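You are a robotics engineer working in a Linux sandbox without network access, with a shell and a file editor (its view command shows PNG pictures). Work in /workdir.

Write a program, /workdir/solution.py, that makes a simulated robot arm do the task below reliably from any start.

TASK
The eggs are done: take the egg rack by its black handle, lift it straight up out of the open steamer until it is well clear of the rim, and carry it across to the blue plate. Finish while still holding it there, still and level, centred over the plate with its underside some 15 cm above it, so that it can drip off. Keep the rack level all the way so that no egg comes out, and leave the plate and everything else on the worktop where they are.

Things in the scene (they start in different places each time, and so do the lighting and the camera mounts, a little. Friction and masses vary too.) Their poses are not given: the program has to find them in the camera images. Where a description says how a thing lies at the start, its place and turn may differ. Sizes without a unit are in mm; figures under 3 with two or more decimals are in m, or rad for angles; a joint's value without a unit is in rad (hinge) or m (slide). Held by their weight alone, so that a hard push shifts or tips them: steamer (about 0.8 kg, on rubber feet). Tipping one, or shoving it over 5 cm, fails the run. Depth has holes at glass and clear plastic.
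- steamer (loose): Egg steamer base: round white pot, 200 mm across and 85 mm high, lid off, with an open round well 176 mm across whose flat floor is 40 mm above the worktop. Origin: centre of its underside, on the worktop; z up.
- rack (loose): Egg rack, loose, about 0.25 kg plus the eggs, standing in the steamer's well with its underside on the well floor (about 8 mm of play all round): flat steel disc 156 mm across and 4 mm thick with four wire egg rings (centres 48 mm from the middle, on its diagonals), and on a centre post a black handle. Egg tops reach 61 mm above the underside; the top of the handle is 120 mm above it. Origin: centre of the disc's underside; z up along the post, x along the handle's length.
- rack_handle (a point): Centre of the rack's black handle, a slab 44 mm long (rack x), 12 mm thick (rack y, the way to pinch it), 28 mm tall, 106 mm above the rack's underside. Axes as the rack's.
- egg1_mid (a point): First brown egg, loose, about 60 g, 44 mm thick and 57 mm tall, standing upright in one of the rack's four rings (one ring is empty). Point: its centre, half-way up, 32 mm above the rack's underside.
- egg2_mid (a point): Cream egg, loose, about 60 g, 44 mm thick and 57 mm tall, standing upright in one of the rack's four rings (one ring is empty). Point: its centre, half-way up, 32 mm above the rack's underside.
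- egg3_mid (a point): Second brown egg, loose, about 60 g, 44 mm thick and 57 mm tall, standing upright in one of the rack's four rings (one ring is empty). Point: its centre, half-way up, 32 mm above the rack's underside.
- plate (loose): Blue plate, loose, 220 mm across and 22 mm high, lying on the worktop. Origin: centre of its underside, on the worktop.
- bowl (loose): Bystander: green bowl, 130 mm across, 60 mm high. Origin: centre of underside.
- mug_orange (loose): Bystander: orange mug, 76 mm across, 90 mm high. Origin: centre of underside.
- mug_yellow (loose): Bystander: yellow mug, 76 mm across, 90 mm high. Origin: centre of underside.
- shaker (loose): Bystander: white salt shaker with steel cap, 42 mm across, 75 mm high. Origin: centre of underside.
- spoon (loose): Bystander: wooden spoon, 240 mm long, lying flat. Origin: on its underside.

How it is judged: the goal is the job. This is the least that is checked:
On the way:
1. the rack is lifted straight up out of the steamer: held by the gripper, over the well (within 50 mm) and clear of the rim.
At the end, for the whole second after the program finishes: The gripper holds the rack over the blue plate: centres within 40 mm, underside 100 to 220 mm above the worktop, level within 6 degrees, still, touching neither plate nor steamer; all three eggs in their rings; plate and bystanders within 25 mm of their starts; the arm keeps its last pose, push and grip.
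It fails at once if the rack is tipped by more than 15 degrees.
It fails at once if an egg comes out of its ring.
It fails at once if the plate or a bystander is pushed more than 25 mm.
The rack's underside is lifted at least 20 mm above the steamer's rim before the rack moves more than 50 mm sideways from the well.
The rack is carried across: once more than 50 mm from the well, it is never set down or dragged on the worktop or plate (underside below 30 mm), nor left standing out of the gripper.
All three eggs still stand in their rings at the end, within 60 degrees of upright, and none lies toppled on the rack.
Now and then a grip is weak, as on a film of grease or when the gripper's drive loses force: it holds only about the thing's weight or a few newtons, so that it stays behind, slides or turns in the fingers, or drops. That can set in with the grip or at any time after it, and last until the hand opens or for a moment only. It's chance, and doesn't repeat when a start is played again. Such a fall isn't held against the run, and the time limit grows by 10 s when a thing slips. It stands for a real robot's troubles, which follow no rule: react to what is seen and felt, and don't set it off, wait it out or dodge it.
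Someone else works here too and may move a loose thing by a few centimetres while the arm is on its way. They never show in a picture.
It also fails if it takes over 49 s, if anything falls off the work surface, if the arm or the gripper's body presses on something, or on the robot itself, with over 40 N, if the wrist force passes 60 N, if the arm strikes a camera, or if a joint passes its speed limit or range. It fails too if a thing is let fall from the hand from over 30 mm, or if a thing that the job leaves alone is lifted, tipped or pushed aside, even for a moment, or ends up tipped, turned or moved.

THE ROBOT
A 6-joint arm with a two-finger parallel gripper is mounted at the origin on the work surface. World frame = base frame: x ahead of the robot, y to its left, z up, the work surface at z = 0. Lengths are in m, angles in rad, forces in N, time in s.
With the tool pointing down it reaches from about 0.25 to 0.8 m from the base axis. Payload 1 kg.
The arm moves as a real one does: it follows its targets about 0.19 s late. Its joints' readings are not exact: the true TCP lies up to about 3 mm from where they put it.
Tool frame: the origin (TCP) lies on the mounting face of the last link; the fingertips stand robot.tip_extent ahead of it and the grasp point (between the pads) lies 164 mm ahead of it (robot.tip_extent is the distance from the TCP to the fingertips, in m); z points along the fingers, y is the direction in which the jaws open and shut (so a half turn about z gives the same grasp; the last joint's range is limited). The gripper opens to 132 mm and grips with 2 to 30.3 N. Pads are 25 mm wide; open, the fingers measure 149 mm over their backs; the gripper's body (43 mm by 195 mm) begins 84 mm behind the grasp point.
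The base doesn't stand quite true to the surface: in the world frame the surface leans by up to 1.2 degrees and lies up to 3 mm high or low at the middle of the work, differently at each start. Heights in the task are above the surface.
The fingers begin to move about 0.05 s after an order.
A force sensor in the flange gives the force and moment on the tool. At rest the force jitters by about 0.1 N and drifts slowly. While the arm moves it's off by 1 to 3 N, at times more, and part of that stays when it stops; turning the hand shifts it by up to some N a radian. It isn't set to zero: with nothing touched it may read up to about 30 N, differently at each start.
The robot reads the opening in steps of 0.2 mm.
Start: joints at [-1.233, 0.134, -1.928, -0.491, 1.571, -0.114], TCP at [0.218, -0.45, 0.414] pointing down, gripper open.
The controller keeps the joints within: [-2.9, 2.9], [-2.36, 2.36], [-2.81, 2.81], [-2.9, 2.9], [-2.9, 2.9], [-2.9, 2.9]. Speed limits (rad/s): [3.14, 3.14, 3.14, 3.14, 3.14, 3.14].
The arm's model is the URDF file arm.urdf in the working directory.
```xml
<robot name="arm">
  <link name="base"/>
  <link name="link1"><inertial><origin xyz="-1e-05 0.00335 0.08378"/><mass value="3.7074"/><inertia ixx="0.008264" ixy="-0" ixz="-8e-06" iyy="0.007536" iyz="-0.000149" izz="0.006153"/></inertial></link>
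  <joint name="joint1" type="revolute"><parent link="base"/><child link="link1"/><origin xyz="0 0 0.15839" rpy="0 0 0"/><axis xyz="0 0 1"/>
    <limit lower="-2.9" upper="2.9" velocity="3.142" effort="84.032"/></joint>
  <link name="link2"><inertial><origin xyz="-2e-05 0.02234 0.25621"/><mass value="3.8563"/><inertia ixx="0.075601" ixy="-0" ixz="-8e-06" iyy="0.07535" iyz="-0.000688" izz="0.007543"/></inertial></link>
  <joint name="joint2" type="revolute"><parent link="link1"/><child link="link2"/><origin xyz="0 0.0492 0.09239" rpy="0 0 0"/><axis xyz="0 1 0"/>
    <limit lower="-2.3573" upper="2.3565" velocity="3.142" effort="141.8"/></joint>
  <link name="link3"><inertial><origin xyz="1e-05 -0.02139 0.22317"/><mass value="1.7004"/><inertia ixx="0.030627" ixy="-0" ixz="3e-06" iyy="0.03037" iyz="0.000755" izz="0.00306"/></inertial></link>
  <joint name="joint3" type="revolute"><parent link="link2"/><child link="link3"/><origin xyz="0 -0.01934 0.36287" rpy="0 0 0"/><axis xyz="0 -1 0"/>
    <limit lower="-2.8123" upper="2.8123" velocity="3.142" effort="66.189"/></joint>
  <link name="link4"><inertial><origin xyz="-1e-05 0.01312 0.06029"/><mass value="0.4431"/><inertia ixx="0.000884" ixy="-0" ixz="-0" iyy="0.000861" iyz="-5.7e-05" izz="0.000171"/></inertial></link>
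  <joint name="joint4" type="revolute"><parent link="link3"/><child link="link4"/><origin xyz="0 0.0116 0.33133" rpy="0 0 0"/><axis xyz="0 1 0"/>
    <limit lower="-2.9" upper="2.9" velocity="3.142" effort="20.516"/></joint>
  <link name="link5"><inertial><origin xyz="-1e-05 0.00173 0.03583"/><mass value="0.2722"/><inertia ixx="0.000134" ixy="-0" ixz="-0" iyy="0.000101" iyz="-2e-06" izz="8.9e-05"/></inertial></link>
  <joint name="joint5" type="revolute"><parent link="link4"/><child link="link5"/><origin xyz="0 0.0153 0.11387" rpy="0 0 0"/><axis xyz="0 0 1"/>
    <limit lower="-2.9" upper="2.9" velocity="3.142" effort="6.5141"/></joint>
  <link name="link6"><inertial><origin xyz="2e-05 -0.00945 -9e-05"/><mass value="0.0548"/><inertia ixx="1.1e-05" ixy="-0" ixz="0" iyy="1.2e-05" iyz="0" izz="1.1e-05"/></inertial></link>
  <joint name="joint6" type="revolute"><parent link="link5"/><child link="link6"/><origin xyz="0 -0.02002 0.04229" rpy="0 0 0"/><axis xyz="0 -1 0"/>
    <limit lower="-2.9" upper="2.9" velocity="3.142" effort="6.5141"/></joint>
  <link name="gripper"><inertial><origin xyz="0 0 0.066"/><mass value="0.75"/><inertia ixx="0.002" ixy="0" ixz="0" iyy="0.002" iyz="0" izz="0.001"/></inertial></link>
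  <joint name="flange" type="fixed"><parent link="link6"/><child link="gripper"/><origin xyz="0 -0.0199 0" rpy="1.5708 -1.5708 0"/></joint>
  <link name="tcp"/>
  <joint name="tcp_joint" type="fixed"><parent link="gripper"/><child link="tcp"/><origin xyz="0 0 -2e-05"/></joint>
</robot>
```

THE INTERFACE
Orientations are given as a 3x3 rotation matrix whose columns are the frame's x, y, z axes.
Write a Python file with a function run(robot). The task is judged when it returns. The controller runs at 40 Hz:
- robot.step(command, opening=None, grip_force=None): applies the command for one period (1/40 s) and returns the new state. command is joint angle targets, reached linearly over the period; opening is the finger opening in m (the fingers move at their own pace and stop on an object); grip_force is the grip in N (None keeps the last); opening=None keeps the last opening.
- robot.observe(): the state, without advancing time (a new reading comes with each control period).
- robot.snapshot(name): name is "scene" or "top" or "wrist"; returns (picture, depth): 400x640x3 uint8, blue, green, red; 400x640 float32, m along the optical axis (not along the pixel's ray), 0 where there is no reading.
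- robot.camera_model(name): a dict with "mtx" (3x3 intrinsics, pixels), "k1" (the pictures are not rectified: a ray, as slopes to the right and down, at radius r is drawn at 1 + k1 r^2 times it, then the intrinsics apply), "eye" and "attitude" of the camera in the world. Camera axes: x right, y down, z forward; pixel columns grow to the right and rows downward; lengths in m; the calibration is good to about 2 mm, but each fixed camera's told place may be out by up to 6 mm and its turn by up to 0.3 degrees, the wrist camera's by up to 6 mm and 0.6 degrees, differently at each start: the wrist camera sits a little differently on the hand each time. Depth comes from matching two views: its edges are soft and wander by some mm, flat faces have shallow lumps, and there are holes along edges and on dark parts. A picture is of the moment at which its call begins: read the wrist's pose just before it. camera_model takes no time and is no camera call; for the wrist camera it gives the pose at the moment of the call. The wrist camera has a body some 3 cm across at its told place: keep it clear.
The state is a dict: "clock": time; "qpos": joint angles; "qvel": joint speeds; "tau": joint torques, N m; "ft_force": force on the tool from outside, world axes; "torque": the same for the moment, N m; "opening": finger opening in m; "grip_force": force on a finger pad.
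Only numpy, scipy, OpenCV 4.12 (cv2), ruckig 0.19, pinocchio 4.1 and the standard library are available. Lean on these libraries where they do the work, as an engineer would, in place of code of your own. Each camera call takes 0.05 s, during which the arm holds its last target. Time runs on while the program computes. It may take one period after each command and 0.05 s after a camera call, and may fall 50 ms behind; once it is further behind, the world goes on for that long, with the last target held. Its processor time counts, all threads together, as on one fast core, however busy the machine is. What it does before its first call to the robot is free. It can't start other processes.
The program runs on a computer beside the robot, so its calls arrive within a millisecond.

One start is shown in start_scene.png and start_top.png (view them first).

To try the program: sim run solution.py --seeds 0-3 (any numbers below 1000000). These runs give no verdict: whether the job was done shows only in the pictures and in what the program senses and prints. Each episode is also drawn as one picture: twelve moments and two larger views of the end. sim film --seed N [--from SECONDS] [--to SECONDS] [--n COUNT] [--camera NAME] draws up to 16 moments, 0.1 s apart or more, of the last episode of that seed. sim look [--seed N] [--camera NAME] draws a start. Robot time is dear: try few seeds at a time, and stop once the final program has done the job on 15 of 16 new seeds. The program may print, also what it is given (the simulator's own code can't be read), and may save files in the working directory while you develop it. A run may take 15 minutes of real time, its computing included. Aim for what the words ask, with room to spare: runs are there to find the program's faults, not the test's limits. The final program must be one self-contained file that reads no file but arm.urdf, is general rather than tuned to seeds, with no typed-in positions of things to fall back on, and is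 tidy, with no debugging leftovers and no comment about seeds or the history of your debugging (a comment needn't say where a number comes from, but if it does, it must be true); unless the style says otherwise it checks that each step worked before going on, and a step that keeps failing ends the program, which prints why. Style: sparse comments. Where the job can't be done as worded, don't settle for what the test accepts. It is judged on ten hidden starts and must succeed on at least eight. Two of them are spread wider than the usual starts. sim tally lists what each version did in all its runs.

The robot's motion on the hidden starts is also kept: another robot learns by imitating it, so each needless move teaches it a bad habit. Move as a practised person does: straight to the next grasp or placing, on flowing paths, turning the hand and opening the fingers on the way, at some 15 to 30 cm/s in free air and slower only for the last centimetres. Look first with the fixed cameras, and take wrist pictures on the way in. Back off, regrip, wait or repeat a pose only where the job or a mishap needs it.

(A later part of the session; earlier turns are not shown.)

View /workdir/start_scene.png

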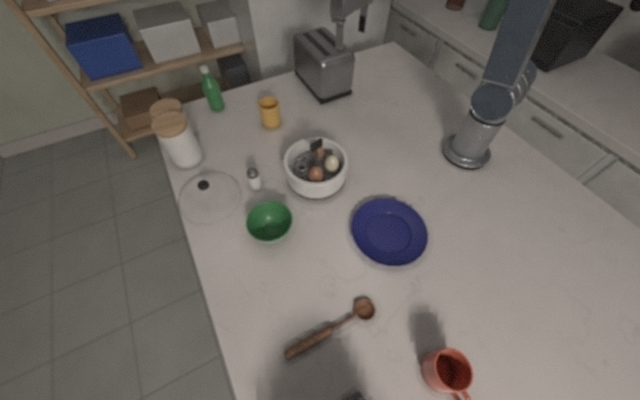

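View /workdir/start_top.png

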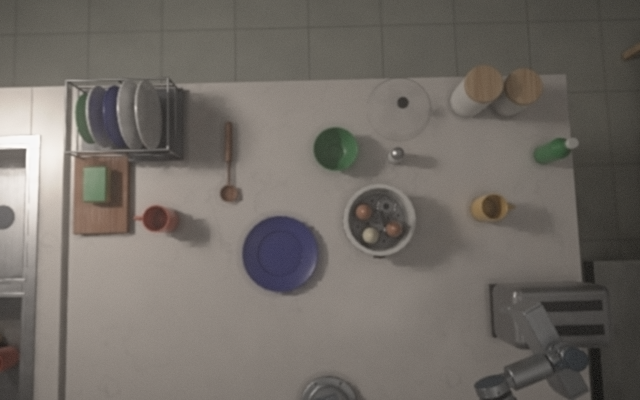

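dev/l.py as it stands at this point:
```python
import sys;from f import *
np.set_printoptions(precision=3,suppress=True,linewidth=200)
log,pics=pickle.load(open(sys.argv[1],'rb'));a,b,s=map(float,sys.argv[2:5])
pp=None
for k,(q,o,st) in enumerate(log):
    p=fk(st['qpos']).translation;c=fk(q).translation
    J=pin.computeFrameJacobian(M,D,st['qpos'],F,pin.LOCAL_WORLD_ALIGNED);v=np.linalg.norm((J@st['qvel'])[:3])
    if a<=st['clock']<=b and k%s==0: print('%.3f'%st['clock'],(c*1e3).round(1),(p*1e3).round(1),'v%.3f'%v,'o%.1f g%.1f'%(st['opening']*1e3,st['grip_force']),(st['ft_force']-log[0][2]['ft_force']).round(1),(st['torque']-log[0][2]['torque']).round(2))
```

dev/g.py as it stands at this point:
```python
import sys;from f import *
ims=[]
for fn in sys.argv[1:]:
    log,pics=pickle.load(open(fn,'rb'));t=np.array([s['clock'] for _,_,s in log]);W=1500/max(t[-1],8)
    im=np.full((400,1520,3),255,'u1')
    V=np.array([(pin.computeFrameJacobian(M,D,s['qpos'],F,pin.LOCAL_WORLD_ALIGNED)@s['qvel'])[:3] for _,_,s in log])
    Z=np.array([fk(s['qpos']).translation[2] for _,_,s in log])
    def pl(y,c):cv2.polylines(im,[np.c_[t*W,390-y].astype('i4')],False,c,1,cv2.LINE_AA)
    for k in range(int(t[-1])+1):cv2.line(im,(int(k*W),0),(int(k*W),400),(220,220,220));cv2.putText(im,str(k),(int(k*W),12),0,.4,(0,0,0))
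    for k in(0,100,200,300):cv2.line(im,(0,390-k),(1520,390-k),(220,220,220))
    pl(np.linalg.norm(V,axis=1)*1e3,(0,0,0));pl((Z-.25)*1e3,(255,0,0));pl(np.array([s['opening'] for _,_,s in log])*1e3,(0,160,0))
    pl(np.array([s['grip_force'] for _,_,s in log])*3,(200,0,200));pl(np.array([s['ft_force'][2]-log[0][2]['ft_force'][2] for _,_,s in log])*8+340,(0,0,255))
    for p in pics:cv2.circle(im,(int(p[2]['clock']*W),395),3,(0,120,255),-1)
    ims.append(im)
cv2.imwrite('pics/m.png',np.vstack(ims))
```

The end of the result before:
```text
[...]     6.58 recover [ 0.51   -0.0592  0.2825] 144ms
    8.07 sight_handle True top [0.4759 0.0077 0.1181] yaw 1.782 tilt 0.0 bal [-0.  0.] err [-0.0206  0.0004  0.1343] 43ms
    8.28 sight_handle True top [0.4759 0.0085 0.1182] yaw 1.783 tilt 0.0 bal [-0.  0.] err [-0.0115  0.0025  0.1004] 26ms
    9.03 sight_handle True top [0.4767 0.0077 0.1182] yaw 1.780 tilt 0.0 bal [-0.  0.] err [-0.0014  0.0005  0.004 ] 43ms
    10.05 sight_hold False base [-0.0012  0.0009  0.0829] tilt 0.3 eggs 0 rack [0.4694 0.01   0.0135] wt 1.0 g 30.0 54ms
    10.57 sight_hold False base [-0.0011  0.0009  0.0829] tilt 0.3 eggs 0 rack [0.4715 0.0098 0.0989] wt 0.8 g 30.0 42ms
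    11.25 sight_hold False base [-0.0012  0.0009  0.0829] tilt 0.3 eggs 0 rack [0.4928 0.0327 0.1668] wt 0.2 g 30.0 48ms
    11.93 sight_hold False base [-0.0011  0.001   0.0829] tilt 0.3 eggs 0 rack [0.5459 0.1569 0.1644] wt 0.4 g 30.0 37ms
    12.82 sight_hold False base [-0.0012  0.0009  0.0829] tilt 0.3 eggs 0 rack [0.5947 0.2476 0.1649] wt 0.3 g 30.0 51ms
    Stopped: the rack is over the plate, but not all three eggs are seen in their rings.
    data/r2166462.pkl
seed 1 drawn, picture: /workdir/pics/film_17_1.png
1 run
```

View /workdir/pics/film_17_1.png

```bash
cd /workdir; python3 dev/l.py data/r2165667.pkl 3.8 8 2; python3 dev/l.py data/r2166462.pkl 5.1 5.8 1;  python3 dev/g.py data/r2164864.pkl data/r2165667.pkl data/r2166462.pkl
```

View /workdir/pics/m.png

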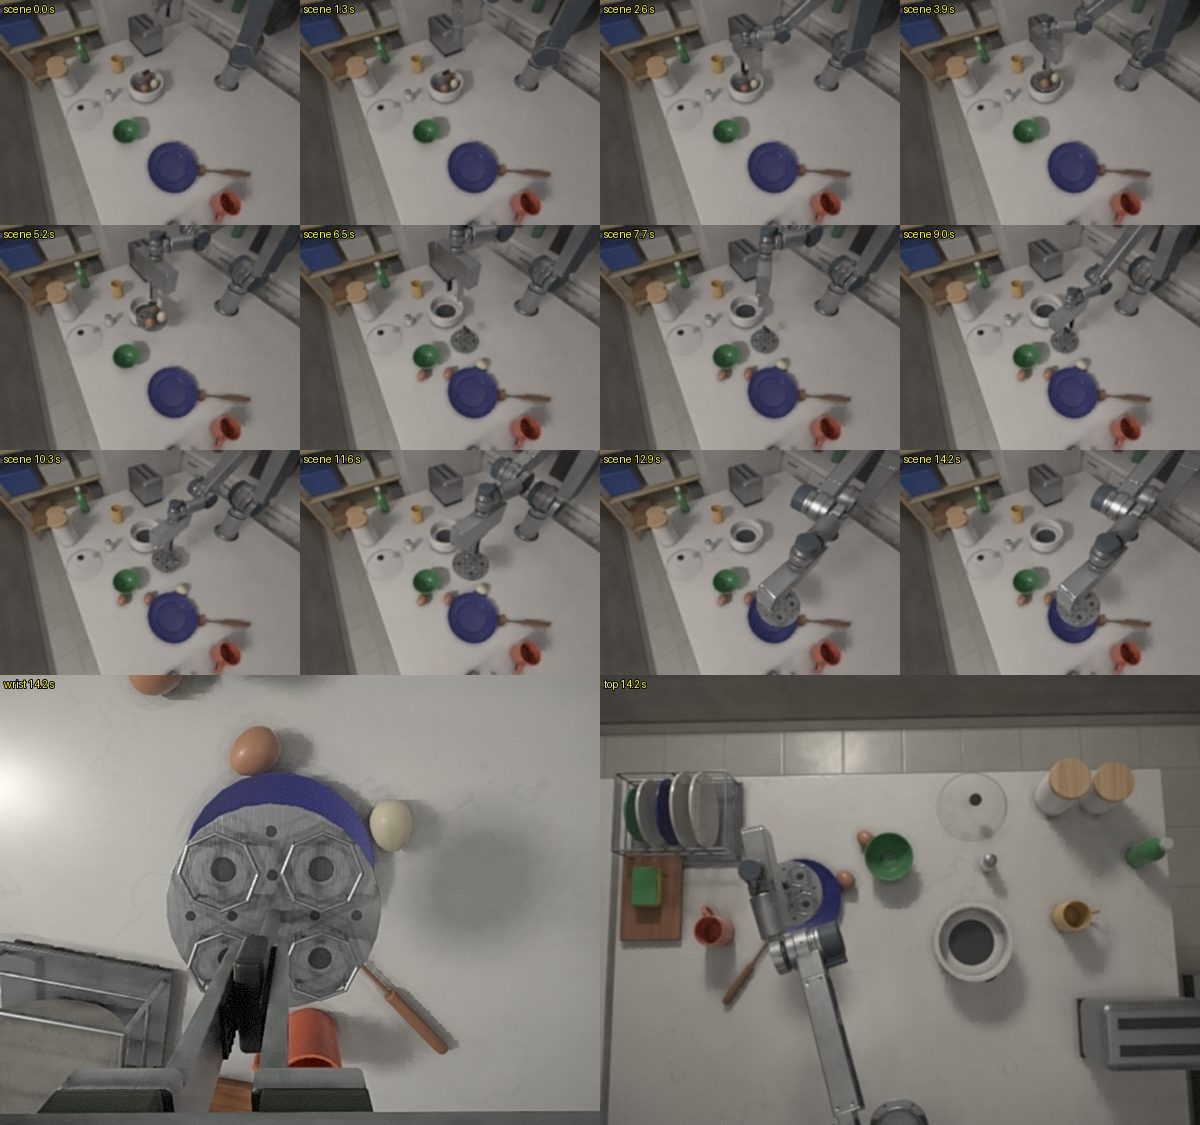

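```text
3.825 [ 474.9 -207.   379.2] [ 473.8 -206.7  344.4] v0.155 o12.0 g2.0 [ 1.3 -1.  -3.8] [ 0.01 -0.09 -0.06]
3.875 [ 475.  -207.   387.6] [ 473.9 -206.7  352.3] v0.162 o12.0 g2.0 [ 0.3 -0.1 -5.4] [-0.05 -0.04 -0.06]
3.925 [ 475.2 -206.9  399.9] [ 474.  -206.8  360.6] v0.170 o12.0 g2.0 [ 0.9 -0.7 -4.7] [ 0.01 -0.09 -0.06]
4.025 [ 475.4 -206.9  410.5] [ 474.4 -207.   377.9] v0.172 o12.0 g2.0 [ 0.7 -1.2 -4.9] [ 0.   -0.07 -0.07]
4.075 [ 475.4 -206.9  414.7] [ 474.5 -207.1  386.1] v0.157 o12.0 g2.0 [ 0.6 -0.5 -5. ] [-0.01 -0.08 -0.06]
4.125 [ 475.4 -206.9  415.2] [ 474.7 -207.2  394. ] v0.163 o7.2 g0.0 [ 1.7 -1.1 -0.6] [-0.01 -0.07 -0.06]
4.175 [ 475.4 -206.9  412.1] [ 475.  -207.4  401.6] v0.135 o2.5 g0.0 [ 0.7 -2.9  0.9] [-0.02 -0.05 -0.06]
4.225 [ 475.3 -206.9  406.1] [ 475.1 -207.5  407.2] v0.084 o3.3 g0.0 [ 2.2 -1.   1. ] [-0.   -0.08 -0.06]
4.275 [ 475.2 -206.9  399.2] [ 475.2 -207.5  409.8] v0.018 o11.2 g0.0 [ 1.3 -0.9  0.5] [-0.01 -0.06 -0.06]
4.325 [ 475.1 -207.   393.3] [ 475.1 -207.4  409.6] v0.006 o22.0 g0.0 [ 0.9 -1.2 -0.4] [-0.01 -0.03 -0.07]
4.375 [ 475.1 -207.   390.1] [ 475.2 -207.5  409. ] v0.037 o33.5 g0.0 [ 0.9 -0.9  1.1] [-0.01 -0.05 -0.07]
4.425 [ 475.1 -207.   390.7] [ 475.2 -207.5  405.6] v0.097 o45.5 g0.0 [ 1.6 -1.1  1.4] [ 0.   -0.07 -0.07]
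4.475 [ 475.1 -207.   394.5] [ 474.9 -207.4  400.1] v0.112 o56.5 g0.0 [ 0.7 -0.7 -0.1] [-0.01 -0.06 -0.07]
4.525 [ 475.2 -206.9  400.1] [ 474.7 -207.2  395.4] v0.070 o61.5 g0.0 [ 1.4 -0.5 -0.6] [-0.01 -0.05 -0.07]
4.625 [ 475.3 -206.9  408.7] [ 474.6 -207.2  393.7] v0.003 o63.8 g0.0 [ 0.9 -1.  -0.7] [-0.01 -0.05 -0.06]
4.675 [ 475.2 -207.   409.2] [ 474.7 -207.2  394.6] v0.038 o64.0 g0.0 [ 1.2 -0.5 -0.8] [ 0.   -0.05 -0.07]
4.725 [ 474.6 -207.2  407.4] [ 474.9 -207.3  397.7] v0.080 o64.0 g0.0 [ 1.5 -1.  -0.5] [-0.   -0.05 -0.07]
4.775 [ 473.7 -207.5  403.5] [ 475.1 -207.5  401.8] v0.076 o64.0 g0.0 [ 1.6 -1.5  0.6] [-0.01 -0.07 -0.06]
4.875 [ 471.8 -207.9  390.4] [ 475.  -207.4  405.2] v0.002 o64.0 g0.0 [ 1.6 -0.7  0.4] [-0.   -0.06 -0.07]
4.925 [ 470.9 -208.2  381.6] [ 474.8 -207.3  405. ] v0.018 o64.0 g0.0 [ 1.3 -0.8  0.7] [-0.   -0.07 -0.08]
4.975 [ 470.  -208.5  371.8] [ 474.1 -206.9  403.1] v0.079 o64.0 g0.0 [ 0.9 -0.9  1.1] [ 0.01 -0.07 -0.08]
5.075 [ 468.3 -209.1  349.7] [ 472.3 -207.   389.7] v0.185 o64.0 g0.0 [0.8 0.7 0.8] [-0.   -0.05 -0.08]
5.125 [ 467.7 -209.2  338. ] [ 471.4 -207.3  380.2] v0.189 o64.0 g0.0 [ 1.2 -0.2 -0.6] [ 0.01 -0.03 -0.08]
5.175 [ 467.2 -209.1  326.2] [ 470.7 -207.6  370.6] v0.198 o64.0 g0.0 [ 1.2 -0.4  1.1] [ 0.   -0.04 -0.08]
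5.225 [ 466.8 -209.   314.5] [ 470.1 -207.9  360.2] v0.217 o64.0 g0.0 [ 2.2 -1.  -0.1] [-0.01 -0.06 -0.08]
5.275 [ 466.7 -209.   303.2] [ 469.6 -208.2  349. ] v0.229 o64.0 g0.0 [ 1.2 -1.2  1.2] [-0.01 -0.04 -0.07]
5.325 [ 466.5 -209.   292.5] [ 469.1 -208.2  337.3] v0.236 o64.0 g0.0 [ 0.8 -1.   0.7] [-0.   -0.04 -0.08]
5.375 [ 466.4 -209.1  282.8] [ 468.7 -208.3  325.7] v0.231 o64.0 g0.0 [-0.4 -0.1  1. ] [ 0.02 -0.04 -0.09]
5.425 [ 466.2 -209.1  274.1] [ 468.5 -208.3  314.3] v0.220 o64.0 g0.0 [ 0.4 -1.1 -0.1] [ 0.   -0.05 -0.08]
5.475 [ 466.1 -209.1  266.7] [ 468.3 -208.4  303.5] v0.211 o64.0 g0.0 [ 1.7 -1.8 -1. ] [-0.01 -0.06 -0.08]
5.525 [ 466.  -209.1  260.6] [ 468.1 -208.4  293.4] v0.193 o64.0 g0.0 [ 1.  -1.2 -1.3] [-0.01 -0.04 -0.07]
5.575 [ 466.  -209.1  255.7] [ 467.9 -208.4  284.2] v0.173 o64.0 g0.0 [ 1.8 -0.8  0. ] [-0.   -0.06 -0.08]
5.625 [ 465.9 -209.2  252. ] [ 467.7 -208.4  276.1] v0.150 o64.0 g0.0 [ 1.2 -0.7  0.1] [ 0.01 -0.06 -0.08]
5.675 [ 465.9 -209.2  249.6] [ 467.7 -208.6  269.7] v0.108 o64.0 g1.6 [ 2.8 -2.8  3.5] [-0.31 -0.19 -0.01]
5.725 [ 465.9 -209.2  248.5] [ 467.9 -209.1  265.2] v0.062 o64.0 g6.0 [-1.9 -2.8 16.7] [-0.56  1.09 -0.12]
5.775 [ 465.9 -209.2  248.9] [ 468.4 -209.6  262.6] v0.046 o64.0 g5.6 [-0.6 -3.7 15.8] [-0.78  0.67 -0.03]
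5.825 [ 465.9 -209.2  252.3] [ 468.7 -210.1  260.5] v0.045 o64.0 g4.2 [ 1.5 -5.3 11.8] [-0.97  0.23  0.03]
5.875 [ 466.  -209.1  259. ] [ 468.5 -210.   258.2] v0.049 o64.0 g1.9 [ 1.9 -3.5  4.9] [-0.46 -0.09 -0.01]
5.925 [ 466.1 -209.1  267.3] [ 468.  -209.7  256.9] v0.016 o64.0 g1.4 [ 2.7 -3.2  1.9] [-0.37 -0.38  0.02]
5.975 [ 466.3 -209.1  275.8] [ 467.6 -209.4  256.3] v0.012 o64.0 g1.8 [ 3.6 -4.1  0.1] [-0.55 -0.36  0.02]
6.025 [ 466.4 -209.   284.3] [ 467.  -209.1  258.3] v0.069 o64.0 g2.1 [ 3.4 -4.7  0.4] [-0.69 -0.44  0.03]
6.075 [ 466.5 -209.   292.8] [ 466.1 -208.5  262.6] v0.103 o64.0 g0.8 [ 2.1 -2.6 -0.1] [-0.3  -0.19 -0.01]
6.125 [ 466.6 -209.   301.3] [ 465.3 -208.   268.4] v0.131 o64.0 g0.0 [ 0.5 -1.4 -1.5] [-0.01 -0.05 -0.07]
6.175 [ 466.7 -209.   309.8] [ 465.1 -207.8  275.7] v0.160 o64.0 g0.0 [ 1.3 -0.4 -1.3] [ 0.   -0.07 -0.07]
6.225 [ 466.9 -208.9  318.3] [ 465.2 -207.9  284. ] v0.170 o64.0 g0.0 [ 2.1 -0.2  0.4] [-0.   -0.07 -0.07]
6.275 [ 467.  -208.9  326.8] [ 465.5 -208.1  292.6] v0.172 o64.0 g0.0 [ 0.4 -1.5 -0.4] [-0.02 -0.08 -0.07]
6.325 [ 467.1 -208.9  335.3] [ 465.7 -208.2  301.2] v0.169 o64.0 g0.0 [ 0.4 -1.3 -0.5] [-0.03 -0.07 -0.06]
6.375 [ 467.2 -208.9  343.8] [ 465.9 -208.3  309.6] v0.168 o64.0 g0.0 [ 1.  -1.  -0.5] [-0.02 -0.06 -0.07]
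6.425 [ 467.3 -208.8  352.3] [ 466.  -208.4  318. ] v0.168 o64.0 g0.0 [ 0.8 -0.9 -1.6] [-0.01 -0.06 -0.08]
6.475 [ 467.5 -208.8  362.2] [ 466.1 -208.4  326.4] v0.170 o64.0 g0.0 [ 0.7 -2.1 -1.1] [-0.01 -0.08 -0.08]
6.575 [ 467.6 -208.7  365.3] [ 466.4 -208.6  343.2] v0.161 o64.0 g0.0 [ 1.1 -0.2 -0.5] [-0.   -0.06 -0.07]
6.625 [ 467.6 -208.4  365.4] [ 466.6 -208.7  350.5] v0.125 o64.0 g0.0 [ 1.3 -1.   0.6] [-0.03 -0.08 -0.07]
6.675 [ 467.6 -207.9  365.4] [ 466.6 -208.7  355.8] v0.085 o64.0 g0.0 [ 1.5 -1.4  0.5] [-0.01 -0.08 -0.08]
6.725 [ 467.7 -207.3  365.4] [ 466.6 -208.7  359.1] v0.051 o64.0 g0.0 [ 1.2 -0.5  0.2] [-0.01 -0.08 -0.07]
6.775 [ 467.7 -206.8  365.4] [ 466.6 -208.7  361. ] v0.027 o64.0 g0.0 [ 1.  -0.8 -0.4] [-0.   -0.07 -0.07]
6.825 [ 467.7 -206.2  365.2] [ 466.6 -208.7  362. ] v0.016 o64.0 g0.0 [ 1.3 -0.7  0.3] [ 0.   -0.07 -0.07]
6.875 [ 467.7 -205.7  364.7] [ 466.6 -208.7  362.6] v0.010 o64.0 g0.0 [ 1.5 -1.1 -0.5] [-0.03 -0.07 -0.07]
6.925 [ 467.8 -205.1  363.6] [ 466.6 -208.3  363. ] v0.012 o64.0 g0.0 [ 1.7 -0.8  0.3] [-0.02 -0.06 -0.06]
6.975 [ 467.8 -204.6  361.6] [ 466.8 -207.8  363.2] v0.013 o64.0 g0.0 [ 1.7 -1.7  0.1] [-0.03 -0.07 -0.06]
7.025 [ 467.8 -204.   358.4] [ 467.1 -207.2  363.2] v0.012 o64.0 g0.0 [ 0.6 -0.9  0.1] [-0.   -0.04 -0.06]
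7.075 [ 467.7 -203.5  354.2] [ 467.4 -206.7  363.4] v0.016 o64.0 g0.0 [ 0.3 -1.2 -0. ] [-0.   -0.03 -0.05]
7.125 [ 467.7 -203.   349. ] [ 467.7 -206.3  364.2] v0.014 o64.0 g0.0 [ 1.2 -1.4 -0.1] [-0.01 -0.05 -0.06]
7.175 [ 467.6 -202.6  343.3] [ 467.9 -205.8  363.5] v0.040 o64.0 g0.0 [ 0.7 -0.9  1.1] [-0.01 -0.05 -0.05]
7.225 [ 467.6 -202.4  337.1] [ 467.9 -205.2  360.4] v0.090 o64.0 g0.0 [ 0.4 -1.2  1.1] [-0.01 -0.04 -0.06]
7.275 [ 467.5 -202.5  330.8] [ 467.8 -204.5  355. ] v0.123 o64.0 g0.0 [ 0.8 -0.7  1.6] [ 0.01 -0.05 -0.05]
7.325 [ 467.4 -202.5  324.6] [ 467.6 -203.9  348.6] v0.130 o64.0 g0.0 [ 2.  -0.1  1.3] [ 0.02 -0.04 -0.06]
7.375 [ 467.3 -202.5  318.8] [ 467.6 -203.5  342.3] v0.125 o64.0 g0.0 [ 0.2 -1.  -0.1] [ 0.01 -0.03 -0.05]
7.425 [ 467.3 -202.5  313.6] [ 467.5 -203.4  336.1] v0.121 o64.0 g0.0 [ 0.5 -0.3  0.4] [-0.   -0.03 -0.05]
7.475 [ 467.2 -202.5  309.2] [ 467.5 -203.3  330.2] v0.117 o64.0 g0.0 [ 0.6 -0.2  1. ] [-0.01 -0.04 -0.05]
7.525 [ 467.2 -202.5  306. ] [ 467.5 -203.3  324.4] v0.112 o64.0 g0.0 [ 1.  -0.9  0.8] [ 0.   -0.03 -0.05]
7.575 [ 467.1 -202.5  303.8] [ 467.4 -203.3  319.1] v0.100 o64.0 g0.0 [ 0.4 -0.6  0.8] [-0.   -0.04 -0.04]
7.625 [ 467.1 -202.5  302.6] [ 467.3 -203.2  314.4] v0.086 o64.0 g0.0 [ 1.1 -0.3  0.4] [-0.01 -0.05 -0.05]
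7.675 [ 467.1 -202.5  302.1] [ 467.2 -203.2  310.5] v0.071 o64.0 g0.0 [ 1.1 -0.1  0.4] [-0.01 -0.04 -0.04]
7.725 [ 467.1 -202.5  301.9] [ 467.2 -203.1  307.5] v0.052 o64.0 g0.0 [ 1.  -0.5  0.3] [ 0.   -0.05 -0.05]
7.775 [ 467.1 -202.5  301.9] [ 467.1 -203.1  305.4] v0.032 o64.0 g0.0 [ 0.9 -1.1 -0.1] [-0.   -0.05 -0.04]
7.825 [ 467.1 -202.5  301.9] [ 467.1 -203.   304.1] v0.018 o64.0 g0.0 [ 1.6 -0.9 -0. ] [ 0.   -0.06 -0.05]
7.925 [ 467.1 -202.5  301.9] [ 467.1 -202.8  303.1] v0.007 o64.0 g0.0 [ 1.2 -0.2  0.2] [ 0.01 -0.05 -0.06]
7.975 [ 467.1 -202.5  301.9] [ 467.2 -202.7  302.9] v0.002 o62.2 g0.0 [ 0.9 -0.  -0.1] [ 0.01 -0.05 -0.05]
5.100 [518.  -54.9 424.1] [509.8 -93.5 425. ] v0.219 o12.0 g2.0 [ 2.4  6.9 -3.6] [-0.13  0.08 -0.17]
5.125 [519.2 -49.6 424.1] [510.8 -88.1 425. ] v0.219 o12.0 g2.0 [ 2.8  5.7 -2.5] [-0.03  0.08 -0.13]
5.150 [520.4 -44.3 424.1] [511.7 -82.7 425. ] v0.217 o12.0 g2.0 [ 2.4  5.9 -2.6] [-0.03  0.08 -0.17]
5.175 [521.6 -39.  424.1] [512.5 -77.3 425. ] v0.218 o12.0 g2.0 [ 1.7  5.5 -3.5] [-0.05  0.1  -0.16]
5.200 [522.8 -33.7 424.1] [513.5 -71.9 425.4] v0.218 o10.5 g0.0 [ 1.5  6.5 -0.7] [-0.06  0.12 -0.15]
5.225 [524.  -28.4 424.1] [514.5 -66.6 426.1] v0.218 o6.2 g0.0 [2.3 7.3 0.7] [-0.07  0.1  -0.15]
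5.250 [525.2 -23.1 424.1] [515.7 -61.2 426.7] v0.218 o3.8 g0.0 [ 1.7  7.  -1.8] [-0.07  0.11 -0.16]
5.275 [526.4 -17.8 424.1] [516.9 -56.  427.4] v0.219 o2.3 g0.0 [2.9 5.5 0.2] [-0.07  0.09 -0.16]
5.300 [527.6 -12.6 424.1] [518.1 -50.7 427.9] v0.218 o1.2 g0.0 [1.7 5.3 0.8] [-0.07  0.09 -0.17]
5.325 [528.5  -7.5 424.1] [519.3 -45.4 428.2] v0.216 o3.0 g0.0 [1.  5.8 1.3] [-0.07  0.09 -0.16]
5.350 [529.3  -2.7 424.1] [520.5 -40.1 428.4] v0.217 o6.5 g0.0 [1.8 4.6 0.5] [-0.07  0.09 -0.17]
5.375 [529.7   1.9 424.1] [521.7 -34.8 428.4] v0.217 o11.0 g0.0 [ 1.7  5.8 -1.2] [-0.07  0.09 -0.17]
5.400 [529.8   6.  424.2] [522.9 -29.6 428.4] v0.213 o16.2 g0.0 [ 1.8  5.2 -0.3] [-0.07  0.08 -0.16]
5.425 [529.7   9.7 424.2] [524.  -24.4 428.3] v0.211 o21.8 g0.0 [ 2.1  5.7 -1. ] [-0.06  0.09 -0.16]
5.450 [529.4  12.9 424.2] [525.  -19.3 428.3] v0.206 o27.5 g0.0 [ 2.6  6.1 -0.2] [-0.06  0.08 -0.17]
5.475 [529.1  15.6 424.2] [525.9 -14.3 428.2] v0.198 o33.2 g0.0 [2.2 6.3 0. ] [-0.05  0.08 -0.16]
5.500 [528.7  17.7 424.2] [526.6  -9.5 428.2] v0.189 o39.2 g0.0 [2.2 5.6 0.3] [-0.05  0.08 -0.16]
5.525 [528.3  19.3 424.2] [527.1  -4.9 428.1] v0.177 o45.2 g0.0 [3.2 6.4 1.1] [-0.04  0.08 -0.16]
5.550 [527.9  20.5 424.2] [527.5  -0.7 428.1] v0.165 o51.3 g0.0 [3.3 6.3 0.8] [-0.04  0.08 -0.16]
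5.575 [527.5  21.  424.2] [527.7   3.3 428.1] v0.151 o56.5 g0.0 [3.2 6.6 0.4] [-0.04  0.08 -0.17]
5.600 [527.1  21.1 424.2] [527.7   6.8 428. ] v0.133 o59.5 g0.0 [ 1.8  7.6 -0.2] [-0.03  0.09 -0.16]
5.625 [526.7  20.7 424.3] [527.7   9.9 427.9] v0.115 o61.2 g0.0 [1.5 7.2 0.2] [-0.03  0.1  -0.16]
5.650 [525.9  18.3 424.3] [527.7  12.5 427.8] v0.096 o62.5 g0.0 [ 2.6  6.9 -0.8] [-0.02  0.1  -0.16]
5.725 [525.1  13.7 424.3] [527.5  17.2 427.7] v0.031 o63.8 g0.0 [2.  6.8 0.2] [-0.03  0.09 -0.17]
5.750 [524.7  10.7 424.3] [527.5  17.7 427.8] v0.015 o63.8 g0.0 [2.4 7.3 0.3] [-0.04  0.09 -0.16]
5.775 [524.3   7.2 424.4] [527.5  17.9 427.7] v0.006 o64.0 g0.0 [2.  6.9 0.9] [-0.03  0.08 -0.16]
5.800 [524.    3.2 424.6] [527.4  17.9 427.5] v0.015 o64.0 g0.0 [2.6 6.2 0.8] [-0.06  0.07 -0.17]
```

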